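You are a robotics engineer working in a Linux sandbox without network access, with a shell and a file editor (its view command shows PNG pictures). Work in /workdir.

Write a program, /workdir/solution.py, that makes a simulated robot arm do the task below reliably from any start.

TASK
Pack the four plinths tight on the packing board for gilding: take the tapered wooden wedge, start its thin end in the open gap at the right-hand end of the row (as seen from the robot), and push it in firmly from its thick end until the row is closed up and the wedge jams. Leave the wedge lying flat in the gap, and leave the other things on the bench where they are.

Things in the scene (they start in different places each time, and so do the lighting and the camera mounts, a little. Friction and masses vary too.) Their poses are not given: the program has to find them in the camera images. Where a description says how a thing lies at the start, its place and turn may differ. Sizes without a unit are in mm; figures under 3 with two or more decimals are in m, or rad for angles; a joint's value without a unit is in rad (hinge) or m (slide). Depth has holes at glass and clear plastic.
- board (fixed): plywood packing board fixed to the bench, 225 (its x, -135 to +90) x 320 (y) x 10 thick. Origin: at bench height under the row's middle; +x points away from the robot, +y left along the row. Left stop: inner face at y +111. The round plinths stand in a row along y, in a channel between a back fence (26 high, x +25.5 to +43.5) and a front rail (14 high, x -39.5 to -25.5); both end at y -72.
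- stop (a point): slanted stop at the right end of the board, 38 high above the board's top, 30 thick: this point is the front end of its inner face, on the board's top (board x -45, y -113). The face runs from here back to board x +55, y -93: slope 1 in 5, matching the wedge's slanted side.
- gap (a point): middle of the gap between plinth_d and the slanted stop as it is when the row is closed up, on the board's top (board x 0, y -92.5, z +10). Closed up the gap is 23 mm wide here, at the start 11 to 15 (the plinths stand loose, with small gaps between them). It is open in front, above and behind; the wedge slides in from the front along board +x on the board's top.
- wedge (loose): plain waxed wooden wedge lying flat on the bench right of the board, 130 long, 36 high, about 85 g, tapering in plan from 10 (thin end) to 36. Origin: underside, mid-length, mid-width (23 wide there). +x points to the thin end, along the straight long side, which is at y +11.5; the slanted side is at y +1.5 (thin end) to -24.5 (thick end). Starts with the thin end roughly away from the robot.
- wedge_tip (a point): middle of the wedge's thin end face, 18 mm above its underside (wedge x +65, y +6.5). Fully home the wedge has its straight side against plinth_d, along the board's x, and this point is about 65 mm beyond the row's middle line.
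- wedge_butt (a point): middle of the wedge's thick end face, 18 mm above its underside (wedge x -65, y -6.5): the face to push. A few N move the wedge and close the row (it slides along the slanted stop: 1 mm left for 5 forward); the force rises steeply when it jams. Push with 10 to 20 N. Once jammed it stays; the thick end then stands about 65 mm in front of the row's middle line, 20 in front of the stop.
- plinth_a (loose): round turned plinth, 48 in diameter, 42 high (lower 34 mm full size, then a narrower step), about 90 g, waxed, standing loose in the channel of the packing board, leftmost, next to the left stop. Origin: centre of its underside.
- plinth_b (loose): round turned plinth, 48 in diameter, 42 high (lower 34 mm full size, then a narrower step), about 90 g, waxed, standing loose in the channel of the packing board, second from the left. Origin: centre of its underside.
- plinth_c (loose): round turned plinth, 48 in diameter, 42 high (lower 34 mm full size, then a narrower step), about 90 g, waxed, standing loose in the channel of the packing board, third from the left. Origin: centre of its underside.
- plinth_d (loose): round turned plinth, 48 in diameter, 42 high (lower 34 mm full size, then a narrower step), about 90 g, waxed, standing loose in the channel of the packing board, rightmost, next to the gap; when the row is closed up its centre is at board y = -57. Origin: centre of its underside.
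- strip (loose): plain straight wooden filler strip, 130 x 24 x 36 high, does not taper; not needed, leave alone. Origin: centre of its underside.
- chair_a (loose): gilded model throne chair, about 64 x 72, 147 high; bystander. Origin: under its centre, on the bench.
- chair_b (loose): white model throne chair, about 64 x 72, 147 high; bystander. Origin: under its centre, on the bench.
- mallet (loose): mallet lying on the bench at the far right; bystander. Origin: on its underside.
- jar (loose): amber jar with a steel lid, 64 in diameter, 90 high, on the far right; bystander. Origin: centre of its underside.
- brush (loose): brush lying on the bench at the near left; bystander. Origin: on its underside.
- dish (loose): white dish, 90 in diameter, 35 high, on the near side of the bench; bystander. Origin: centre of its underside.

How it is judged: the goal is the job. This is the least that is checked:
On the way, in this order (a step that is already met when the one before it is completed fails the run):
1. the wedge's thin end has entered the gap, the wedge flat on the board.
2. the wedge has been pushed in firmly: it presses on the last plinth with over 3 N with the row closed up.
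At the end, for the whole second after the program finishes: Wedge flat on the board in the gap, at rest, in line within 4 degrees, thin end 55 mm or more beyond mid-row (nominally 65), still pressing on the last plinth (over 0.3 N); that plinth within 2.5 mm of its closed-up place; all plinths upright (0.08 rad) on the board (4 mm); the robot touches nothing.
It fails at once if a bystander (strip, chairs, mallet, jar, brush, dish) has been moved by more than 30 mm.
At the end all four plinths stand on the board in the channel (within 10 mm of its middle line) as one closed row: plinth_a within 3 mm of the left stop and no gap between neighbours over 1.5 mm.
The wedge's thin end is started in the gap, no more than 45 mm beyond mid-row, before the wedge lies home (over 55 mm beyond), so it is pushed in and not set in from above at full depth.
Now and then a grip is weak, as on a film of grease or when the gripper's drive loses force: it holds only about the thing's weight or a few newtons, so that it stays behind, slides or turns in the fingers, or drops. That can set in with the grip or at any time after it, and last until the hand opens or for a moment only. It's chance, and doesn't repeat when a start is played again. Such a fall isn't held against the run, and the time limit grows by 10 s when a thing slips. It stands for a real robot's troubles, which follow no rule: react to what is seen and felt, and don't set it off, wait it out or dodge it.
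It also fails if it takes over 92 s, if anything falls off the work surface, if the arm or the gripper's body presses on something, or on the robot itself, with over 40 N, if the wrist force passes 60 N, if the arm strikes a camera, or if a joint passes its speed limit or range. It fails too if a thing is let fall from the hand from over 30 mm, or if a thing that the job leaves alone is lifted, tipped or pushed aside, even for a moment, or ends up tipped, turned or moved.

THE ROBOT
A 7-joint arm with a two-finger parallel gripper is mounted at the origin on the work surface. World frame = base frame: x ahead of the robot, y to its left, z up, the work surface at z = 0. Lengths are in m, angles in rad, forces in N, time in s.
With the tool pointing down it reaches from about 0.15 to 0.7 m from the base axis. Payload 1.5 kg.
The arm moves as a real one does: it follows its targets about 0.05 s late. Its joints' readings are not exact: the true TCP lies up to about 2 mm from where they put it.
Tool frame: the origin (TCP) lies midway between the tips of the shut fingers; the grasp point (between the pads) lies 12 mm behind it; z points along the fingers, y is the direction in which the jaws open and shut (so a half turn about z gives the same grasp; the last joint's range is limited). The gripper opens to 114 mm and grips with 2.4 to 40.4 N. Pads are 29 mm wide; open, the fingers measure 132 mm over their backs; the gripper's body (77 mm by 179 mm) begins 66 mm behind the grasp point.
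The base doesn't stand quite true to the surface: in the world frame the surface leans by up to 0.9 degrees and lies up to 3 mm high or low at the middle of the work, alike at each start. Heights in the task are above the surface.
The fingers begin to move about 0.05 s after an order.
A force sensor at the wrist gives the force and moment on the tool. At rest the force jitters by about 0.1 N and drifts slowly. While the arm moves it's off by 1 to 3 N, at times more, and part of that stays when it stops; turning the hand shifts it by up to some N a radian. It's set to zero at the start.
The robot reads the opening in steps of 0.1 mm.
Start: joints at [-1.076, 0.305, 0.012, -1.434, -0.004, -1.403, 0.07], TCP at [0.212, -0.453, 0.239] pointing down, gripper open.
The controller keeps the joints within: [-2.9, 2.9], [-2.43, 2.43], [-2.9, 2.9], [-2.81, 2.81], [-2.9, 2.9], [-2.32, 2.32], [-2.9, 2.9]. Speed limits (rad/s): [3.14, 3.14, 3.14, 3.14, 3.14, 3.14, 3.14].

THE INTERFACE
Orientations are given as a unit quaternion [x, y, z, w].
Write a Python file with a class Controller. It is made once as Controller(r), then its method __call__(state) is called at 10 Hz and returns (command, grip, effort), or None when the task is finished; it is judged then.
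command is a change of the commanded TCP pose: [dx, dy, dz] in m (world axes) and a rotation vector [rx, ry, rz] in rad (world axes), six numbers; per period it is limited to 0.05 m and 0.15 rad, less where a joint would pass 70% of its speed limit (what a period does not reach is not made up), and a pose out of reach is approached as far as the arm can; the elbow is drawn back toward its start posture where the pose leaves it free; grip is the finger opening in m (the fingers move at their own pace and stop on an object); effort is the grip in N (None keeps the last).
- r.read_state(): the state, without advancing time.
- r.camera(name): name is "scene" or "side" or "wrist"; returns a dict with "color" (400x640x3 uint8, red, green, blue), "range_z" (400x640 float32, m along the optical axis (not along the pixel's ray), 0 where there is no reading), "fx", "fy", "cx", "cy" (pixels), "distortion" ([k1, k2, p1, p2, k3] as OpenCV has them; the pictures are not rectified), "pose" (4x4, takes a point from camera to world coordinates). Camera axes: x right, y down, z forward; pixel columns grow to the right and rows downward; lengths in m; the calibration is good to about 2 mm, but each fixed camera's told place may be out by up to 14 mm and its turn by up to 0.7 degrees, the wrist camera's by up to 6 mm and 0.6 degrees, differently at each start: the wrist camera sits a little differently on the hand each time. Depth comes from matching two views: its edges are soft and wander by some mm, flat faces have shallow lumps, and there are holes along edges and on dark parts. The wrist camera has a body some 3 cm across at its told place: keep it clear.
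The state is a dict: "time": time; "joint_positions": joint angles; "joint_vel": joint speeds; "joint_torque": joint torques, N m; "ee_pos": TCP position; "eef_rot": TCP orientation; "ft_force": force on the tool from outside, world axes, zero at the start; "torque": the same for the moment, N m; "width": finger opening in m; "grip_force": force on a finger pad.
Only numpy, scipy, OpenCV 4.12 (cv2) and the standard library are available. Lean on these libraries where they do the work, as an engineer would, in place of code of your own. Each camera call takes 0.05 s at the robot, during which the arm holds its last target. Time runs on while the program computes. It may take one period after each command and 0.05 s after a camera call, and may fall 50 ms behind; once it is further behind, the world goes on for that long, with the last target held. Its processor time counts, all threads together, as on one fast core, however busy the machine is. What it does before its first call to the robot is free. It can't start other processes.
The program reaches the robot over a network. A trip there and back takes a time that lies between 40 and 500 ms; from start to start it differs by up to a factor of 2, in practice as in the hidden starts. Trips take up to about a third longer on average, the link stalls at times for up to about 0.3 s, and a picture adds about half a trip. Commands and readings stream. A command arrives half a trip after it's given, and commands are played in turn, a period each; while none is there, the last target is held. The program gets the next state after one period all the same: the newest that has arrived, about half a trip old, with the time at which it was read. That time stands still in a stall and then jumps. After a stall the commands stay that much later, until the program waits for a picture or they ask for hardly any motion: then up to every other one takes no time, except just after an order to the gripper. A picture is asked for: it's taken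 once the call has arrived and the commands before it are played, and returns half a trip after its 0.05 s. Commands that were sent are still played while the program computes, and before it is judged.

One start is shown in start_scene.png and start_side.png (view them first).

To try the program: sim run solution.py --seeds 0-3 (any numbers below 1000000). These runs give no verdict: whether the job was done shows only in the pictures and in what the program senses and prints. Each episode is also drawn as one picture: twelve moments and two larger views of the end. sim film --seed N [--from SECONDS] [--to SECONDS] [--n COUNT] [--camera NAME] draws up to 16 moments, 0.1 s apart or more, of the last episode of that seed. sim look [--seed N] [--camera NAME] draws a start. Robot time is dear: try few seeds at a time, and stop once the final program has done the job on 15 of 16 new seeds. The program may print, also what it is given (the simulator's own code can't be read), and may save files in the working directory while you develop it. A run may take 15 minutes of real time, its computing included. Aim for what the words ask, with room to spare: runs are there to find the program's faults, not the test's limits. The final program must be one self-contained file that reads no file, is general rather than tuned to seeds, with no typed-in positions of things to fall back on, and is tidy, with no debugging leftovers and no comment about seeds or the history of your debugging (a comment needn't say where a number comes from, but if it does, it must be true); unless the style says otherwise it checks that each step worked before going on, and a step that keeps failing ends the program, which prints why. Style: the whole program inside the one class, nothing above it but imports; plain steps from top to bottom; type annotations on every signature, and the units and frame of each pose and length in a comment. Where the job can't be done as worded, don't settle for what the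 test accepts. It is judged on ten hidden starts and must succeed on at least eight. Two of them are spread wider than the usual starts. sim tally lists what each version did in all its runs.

View /workdir/start_scene.png

View /workdir/start_side.png

```bash
cd /workdir; ls -la; sim --help; sim run --help; sim look --help; sim film --help; nproc; python3 -V
```

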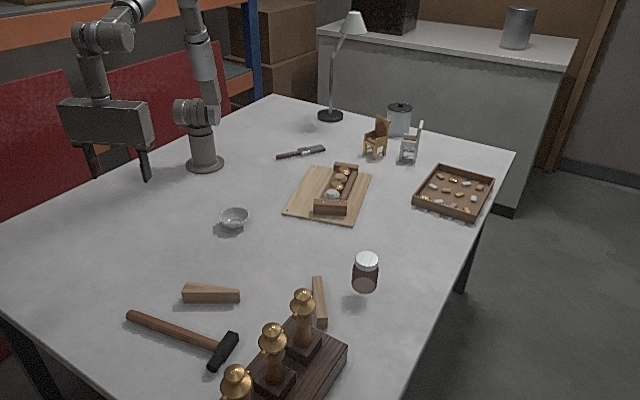

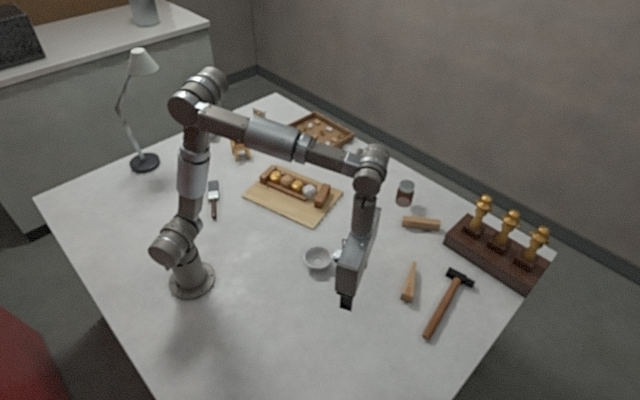

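```text
total 732
drwxr-xr-x  3 agent agent   4096 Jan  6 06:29 .
drwxr-xr-x 23 root  root    4096 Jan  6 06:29 ..
drwxr-xr-x  2 agent agent   4096 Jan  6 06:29 pics
-rw-r--r--  1 agent agent 383238 Jan  1  1970 start_scene.png
-rw-r--r--  1 agent agent 352169 Jan  1  1970 start_side.png
usage: sim [-h] {run,look,film,tally} ...

positional arguments:
  {run,look,film,tally}

options:
  -h, --help            show this help message and exit
usage: sim run [-h] [--seeds SEEDS] [--film] program

positional arguments:
  program

options:
  -h, --help     show this help message and exit
  --seeds SEEDS
  --film
usage: sim look [-h] [--seed SEED] [--camera CAMERA]

options:
  -h, --help       show this help message and exit
  --seed SEED
  --camera CAMERA
usage: sim film [-h] [--seed SEED] [--from START] [--to STOP] [--n N]
                [--camera CAMERA]

options:
  -h, --help       show this help message and exit
  --seed SEED
  --from START
  --to STOP
  --n N
  --camera CAMERA
4
Python 3.13.15
```

```bash
cd /workdir; mkdir -p dev; cat > dev/grab.py <<'E'
import numpy as np, pickle, time
class Controller:
    def __init__(s, r):
        s.r=r
        st=r.read_state(); print(st)
        d={n:r.camera(n) for n in ("scene","side","wrist")}
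        d['state']=st
        print(r.read_state()['time'])
        for n in ("scene","side","wrist"): print(n,{k:v for k,v in d[n].items() if k not in('color','range_z')})
        pickle.dump(d,open('/workdir/dev/g_%d.pkl'%int(time.time()*1000),'wb'))
    def __call__(s,st): return None
E
sim run dev/grab.py --seeds 0-5; ls dev pics; python3 -c "import matplotlib"
```

```text
seed 0: ran (2.57 s)
  peaks (forces smoothed over 0.04 s; joint_speed as a share of its limit): {'wrist_N': 0.69, 'joint_speed': 0.01}
  printed:
    {'time': 0.0, 'joint_positions': array([-1.07429771e+00,  3.09321001e-01,  1.44683382e-02, -1.43869218e+00,
            6.67887724e-04, -1.40100688e+00,  6.82019796e-02]), 'joint_vel': array([ 0.01319334, -0.00260488, -0.00311925,  0.00131166, -0.01940998,
           -0.00466629, -0.0016337 ]), 'joint_torque': array([ -0.1208455 , -15.4585842 ,  -0.67955432,   8.28697175,
            -0.35554491,  -0.26154494,   0.0246954 ]), 'ee_pos': array([ 0.21420134, -0.4505987 ,  0.23431609]), 'eef_rot': array([ 0.84489669, -0.53491074, -0.00204777, -0.00398655]), 'ft_force': array([0., 0., 0.]), 'torque': array([-0.00402182, -0.00260146, -0.00604945]), 'grip_force': 0.0, 'width': 0.11424}
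    1.1333
    scene {'fx': 420.2035280276708, 'fy': 420.2035280276708, 'cx': 315.62593139129086, 'cy': 196.9708873610338, 'distortion': array([0.01889732, 0.        , 0.        , 0.        , 0.        ]), 'pose': array([[ 0.85890459,  0.30026186, -0.41488038,  1.02636632],
           [ 0.51209447, -0.49325889,  0.70317489, -0.92831027],
           [ 0.00649316, -0.81641809, -0.57742476,  0.78488219],
           [ 0.        ,  0.        ,  0.        ,  1.        ]])}
    side {'fx': 385.8161449621289, 'fy': 385.8161449621289, 'cx': 321.16671313739494, 'cy': 198.7331983698136, 'distortion': array([-0.03092135,  0.        ,  0.        ,  0.        ,  0.        ]), 'pose': array([[ 0.72059755, -0.46663256,  0.51282865, -0.20000029],
           [-0.69329927, -0.49418678,  0.52451459, -0.76517497],
           [ 0.00867755, -0.73350765, -0.6796258 ,  0.96857027],
           [ 0.        ,  0.        ,  0.        ,  1.        ]])}
    wrist {'fx': 305.9984286156049, 'fy': 305.9984286156049, 'cx': 321.2859858141444, 'cy': 203.13394637395572, 'distortion': array([-0.04403211,  0.        ,  0.        ,  0.        ,  0.        ]), 'pose': array([[-0.90335243, -0.41631166, -0.10314549,  0.23053173],
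           [-0.42887553,  0.87427472,  0.22739722, -0.51864972],
           [-0.00449062,  0.24965641, -0.96832407,  0.39804824],
           [ 0.        ,  0.        ,  0.        ,  1.        ]])}
seed 1: ran (2.46 s)
  peaks (forces smoothed over 0.04 s; joint_speed as a share of its limit): {'wrist_N': 0.69, 'joint_speed': 0.01}
  printed:
    {'time': 0.0, 'joint_positions': array([-1.07429472e+00,  3.09323742e-01,  1.44641660e-02, -1.43869516e+00,
            6.68732839e-04, -1.40099897e+00,  6.81960663e-02]), 'joint_vel': array([ 0.01337052, -0.0021549 , -0.00080755,  0.00235986, -0.01925789,
           -0.00558601, -0.00128657]), 'joint_torque': array([ -0.11784776, -15.43627813,  -0.66883098,   8.31352463,
            -0.33567494,  -0.25297784,   0.02434614]), 'ee_pos': array([ 0.21420178, -0.45059983,  0.2343137 ]), 'eef_rot': array([ 0.84489796, -0.53490874, -0.00204689, -0.00398587]), 'ft_force': array([0., 0., 0.]), 'torque': array([ 0.00596966, -0.0136583 ,  0.00404095]), 'grip_force': 0.0, 'width': 0.11424}
    1.0583
    scene {'fx': 420.2035280276708, 'fy': 420.2035280276708, 'cx': 315.62593139129086, 'cy': 196.9708873610338, 'distortion': array([0.01889732, 0.        , 0.        , 0.        , 0.        ]), 'pose': array([[ 0.8601874 ,  0.2937365 , -0.41688908,  1.03303198],
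           [ 0.50971203, -0.46878939,  0.72140846, -0.94754123],
           [ 0.01647082, -0.83303984, -0.55296775,  0.73896787],
           [ 0.        ,  0.        ,  0.        ,  1.        ]])}
    side {'fx': 385.8161449621289, 'fy': 385.8161449621289, 'cx': 321.16671313739494, 'cy': 198.7331983698136, 'distortion': array([-0.03092135,  0.        ,  0.        ,  0.        ,  0.        ]), 'pose': array([[ 0.70061738, -0.49664406,  0.51232799, -0.20034779],
           [-0.71343603, -0.47549371,  0.51469871, -0.75162624],
           [-0.01201332, -0.72612011, -0.68746292,  0.98390224],
           [ 0.        ,  0.        ,  0.        ,  1.        ]])}
    wrist {'fx': 305.9984286156049, 'fy': 305.9984286156049, 'cx': 321.2859858141444, 'cy': 203.13394637395572, 'distortion': array([-0.04403211,  0.        ,  0.        ,  0.        ,  0.        ]), 'pose': array([[-0.9033658 , -0.41626806, -0.1032043 ,  0.23050307],
           [-0.4288482 ,  0.87429844,  0.22735755, -0.51866178],
           [-0.00441033,  0.24964601, -0.96832712,  0.39805086],
           [ 0.        ,  0.        ,  0.        ,  1.        ]])}
seed 2: ran (2.86 s)
  peaks (forces smoothed over 0.04 s; joint_speed as a share of its limit): {'wrist_N': 0.69, 'joint_speed': 0.01}
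  printed:
    {'time': 0.0, 'joint_positions': array([-1.07429069e+00,  3.09323845e-01,  1.44660902e-02, -1.43869246e+00,
            6.65477955e-04, -1.40099657e+00,  6.81980601e-02]), 'joint_vel': array([ 0.01516031, -0.00167146, -0.00138965,  0.00042832, -0.01940746,
           -0.00620425, -0.00166111]), 'joint_torque': array([-1.21247914e-01, -1.54567526e+01, -7.02169165e-01,  8.28672844e+00,
           -3.49433922e-01, -2.60031054e-01,  5.67856839e-04]), 'ee_pos': array([ 0.21420445, -0.45060078,  0.23431468]), 'eef_rot': array([ 0.84489915, -0.53490688, -0.00204533, -0.00398352]), 'ft_force': array([0., 0., 0.]), 'torque': array([ 0.00150344,  0.00784353, -0.00427188]), 'grip_force': 0.0, 'width': 0.11424}
    1.4167
    scene {'fx': 420.2035280276708, 'fy': 420.2035280276708, 'cx': 315.62593139129086, 'cy': 196.9708873610338, 'distortion': array([0.01889732, 0.        , 0.        , 0.        , 0.        ]), 'pose': array([[ 0.85751225,  0.28898482, -0.42562955,  1.04330886],
           [ 0.51432653, -0.50064711,  0.69629067, -0.91578156],
           [-0.01187277, -0.81599035, -0.57794359,  0.76282832],
           [ 0.        ,  0.        ,  0.        ,  1.        ]])}
    side {'fx': 385.8161449621289, 'fy': 385.8161449621289, 'cx': 321.16671313739494, 'cy': 198.7331983698136, 'distortion': array([-0.03092135,  0.        ,  0.        ,  0.        ,  0.        ]), 'pose': array([[ 0.70313135, -0.47958856,  0.52497726, -0.20206824],
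           [-0.71083343, -0.49272578,  0.5019334 , -0.74268909],
           [ 0.01794831, -0.7260965 , -0.68735852,  1.00702957],
           [ 0.        ,  0.        ,  0.        ,  1.        ]])}
    wrist {'fx': 305.9984286156049, 'fy': 305.9984286156049, 'cx': 321.2859858141444, 'cy': 203.13394637395572, 'distortion': array([-0.04403211,  0.        ,  0.        ,  0.        ,  0.        ]), 'pose': array([[-0.90336246, -0.41628307, -0.10317295,  0.2305165 ],
           [-0.42885489,  0.87429399,  0.22736205, -0.51866968],
           [-0.00444348,  0.24963657, -0.96832941,  0.398036  ],
           [ 0.        ,  0.        ,  0.        ,  1.        ]])}
seed 3: ran (2.87 s)
  peaks (forces smoothed over 0.04 s; joint_speed as a share of its limit): {'wrist_N': 0.69, 'joint_speed': 0.01}
  printed:
    {'time': 0.0, 'joint_positions': array([-1.07429359e+00,  3.09323306e-01,  1.44631021e-02, -1.43869280e+00,
            6.72759332e-04, -1.40100055e+00,  6.81990035e-02]), 'joint_vel': array([ 0.01452784, -0.00143233, -0.00235489,  0.00071043, -0.01999449,
           -0.00724296, -0.00181912]), 'joint_torque': array([ -0.09860144, -15.44722711,  -0.69052341,   8.26635736,
            -0.35001384,  -0.24708405,   0.02900152]), 'ee_pos': array([ 0.21420309, -0.45059945,  0.23431467]), 'eef_rot': array([ 0.84489702, -0.53491022, -0.0020455 , -0.00398717]), 'ft_force': array([0., 0., 0.]), 'torque': array([-0.00397307, -0.00552328, -0.00844606]), 'grip_force': 0.0, 'width': 0.11424}
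    1.425
    scene {'fx': 420.2035280276708, 'fy': 420.2035280276708, 'cx': 315.62593139129086, 'cy': 196.9708873610338, 'distortion': array([0.01889732, 0.        , 0.        , 0.        , 0.        ]), 'pose': array([[ 0.85313818,  0.30562164, -0.42278914,  1.04511889],
           [ 0.5216826 , -0.49733362,  0.69318579, -0.92940924],
           [ 0.00158533, -0.811945  , -0.58373179,  0.76474425],
           [ 0.        ,  0.        ,  0.        ,  1.        ]])}
    side {'fx': 385.8161449621289, 'fy': 385.8161449621289, 'cx': 321.16671313739494, 'cy': 198.7331983698136, 'distortion': array([-0.03092135,  0.        ,  0.        ,  0.        ,  0.        ]), 'pose': array([[ 0.70233032, -0.47151029,  0.5333012 , -0.22067116],
           [-0.71139569, -0.49170297,  0.50213978, -0.73363719],
           [ 0.02546171, -0.73205616, -0.6807683 ,  0.97274897],
           [ 0.        ,  0.        ,  0.        ,  1.        ]])}
    wrist {'fx': 305.9984286156049, 'fy': 305.9984286156049, 'cx': 321.2859858141444, 'cy': 203.13394637395572, 'distortion': array([-0.04403211,  0.        ,  0.        ,  0.        ,  0.        ]), 'pose': array([[-0.90335884, -0.41629195, -0.1031689 ,  0.23052325],
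           [-0.4288622 ,  0.87427519,  0.22742057, -0.51865635],
           [-0.00447535,  0.24968762, -0.9683161 ,  0.39802855],
           [ 0.        ,  0.        ,  0.        ,  1.        ]])}
seed 4: ran (2.57 s)
  peaks (forces smoothed over 0.04 s; joint_speed as a share of its limit): {'wrist_N': 0.69, 'joint_speed': 0.01}
  printed:
    {'time': 0.0, 'joint_positions': array([-1.07429402e+00,  3.09323868e-01,  1.44652454e-02, -1.43869040e+00,
            6.69356903e-04, -1.40100075e+00,  6.81925113e-02]), 'joint_vel': array([ 0.01405467, -0.00264113, -0.00267203,  0.00159742, -0.01952978,
           -0.00674844, -0.00182226]), 'joint_torque': array([-1.13242994e-01, -1.54748050e+01, -6.98674773e-01,  8.29081911e+00,
           -3.60161147e-01, -2.30665568e-01, -4.83578571e-03]), 'ee_pos': array([ 0.21420336, -0.45060053,  0.23431532]), 'eef_rot': array([ 0.84489935, -0.53490655, -0.00204541, -0.0039856 ]), 'ft_force': array([0., 0., 0.]), 'torque': array([ 0.01568785, -0.01126767,  0.01684695]), 'grip_force': 0.0, 'width': 0.11424}
    1.1333
    scene {'fx': 420.2035280276708, 'fy': 420.2035280276708, 'cx': 315.62593139129086, 'cy': 196.9708873610338, 'distortion': array([0.01889732, 0.        , 0.        , 0.        , 0.        ]), 'pose': array([[ 0.84764719,  0.29395588, -0.44168334,  1.04177781],
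           [ 0.53049782, -0.48235752,  0.69706763, -0.90672962],
           [-0.00814215, -0.82517947, -0.56481196,  0.77112787],
           [ 0.        ,  0.        ,  0.        ,  1.        ]])}
    side {'fx': 385.8161449621289, 'fy': 385.8161449621289, 'cx': 321.16671313739494, 'cy': 198.7331983698136, 'distortion': array([-0.03092135,  0.        ,  0.        ,  0.        ,  0.        ]), 'pose': array([[ 0.74185564, -0.46362818,  0.48445755, -0.1852174 ],
           [-0.67055121, -0.51653472,  0.53249691, -0.78147394],
           [ 0.00335857, -0.71988943, -0.69408063,  0.99890431],
           [ 0.        ,  0.        ,  0.        ,  1.        ]])}
    wrist {'fx': 305.9984286156049, 'fy': 305.9984286156049, 'cx': 321.2859858141444, 'cy': 203.13394637395572, 'distortion': array([-0.04403211,  0.        ,  0.        ,  0.        ,  0.        ]), 'pose': array([[-0.90335243, -0.41631166, -0.10314549,  0.23053433],
           [-0.42887553,  0.87427472,  0.22739722, -0.51864566],
           [-0.00449062,  0.24965641, -0.96832407,  0.39804057],
           [ 0.        ,  0.        ,  0.        ,  1.        ]])}
seed 5: ran (2.51 s)
  peaks (forces smoothed over 0.04 s; joint_speed as a share of its limit): {'wrist_N': 0.69, 'joint_speed': 0.01}
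  printed:
    {'time': 0.0, 'joint_positions': array([-1.07429337e+00,  3.09320696e-01,  1.44644675e-02, -1.43869736e+00,
            6.69925222e-04, -1.40100451e+00,  6.81916052e-02]), 'joint_vel': array([ 0.0138107 , -0.00317712, -0.00174732,  0.00129277, -0.01946041,
           -0.0080339 , -0.00252476]), 'joint_torque': array([ -0.10393919, -15.48022274,  -0.67823091,   8.25609001,
            -0.36418633,  -0.26557073,   0.03379817]), 'ee_pos': array([ 0.21420152, -0.45059694,  0.23431438]), 'eef_rot': array([ 0.84489954, -0.53490623, -0.00204866, -0.00398753]), 'ft_force': array([0., 0., 0.]), 'torque': array([-0.0013258 ,  0.00354876,  0.00568869]), 'grip_force': 0.0, 'width': 0.11424}
    1.125
    scene {'fx': 420.2035280276708, 'fy': 420.2035280276708, 'cx': 315.62593139129086, 'cy': 196.9708873610338, 'distortion': array([0.01889732, 0.        , 0.        , 0.        , 0.        ]), 'pose': array([[ 0.85578411,  0.30891101, -0.41497897,  1.0366712 ],
           [ 0.51699179, -0.48153636,  0.70770207, -0.93551634],
           [ 0.01878951, -0.82018091, -0.57179562,  0.7675431 ],
           [ 0.        ,  0.        ,  0.        ,  1.        ]])}
    side {'fx': 385.8161449621289, 'fy': 385.8161449621289, 'cx': 321.16671313739494, 'cy': 198.7331983698136, 'distortion': array([-0.03092135,  0.        ,  0.        ,  0.        ,  0.        ]), 'pose': array([[ 0.69802987, -0.48792661,  0.52410105, -0.22181157],
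           [-0.71594384, -0.46188781,  0.52353039, -0.75568865],
           [-0.01336852, -0.74066677, -0.67173954,  0.99360841],
           [ 0.        ,  0.        ,  0.        ,  1.        ]])}
    wrist {'fx': 305.9984286156049, 'fy': 305.9984286156049, 'cx': 321.2859858141444, 'cy': 203.13394637395572, 'distortion': array([-0.04403211,  0.        ,  0.        ,  0.        ,  0.        ]), 'pose': array([[-0.90334963, -0.41632352, -0.10312207,  0.23054449],
           [-0.42888108,  0.8742668 ,  0.22741719, -0.51865412],
           [-0.00452292,  0.24966434, -0.96832188,  0.39803104],
           [ 0.        ,  0.        ,  0.        ,  1.        ]])}
6 run
dev:
g_1799217008752.pkl
g_1799217008793.pkl
g_1799217009105.pkl
g_1799217009198.pkl
g_1799217013875.pkl
g_1799217014333.pkl
grab.py

pics:
Traceback (most recent call last):
  File "<string>", line 1, in <module>
    import matplotlib
ModuleNotFoundError: No module named 'matplotlib'
```

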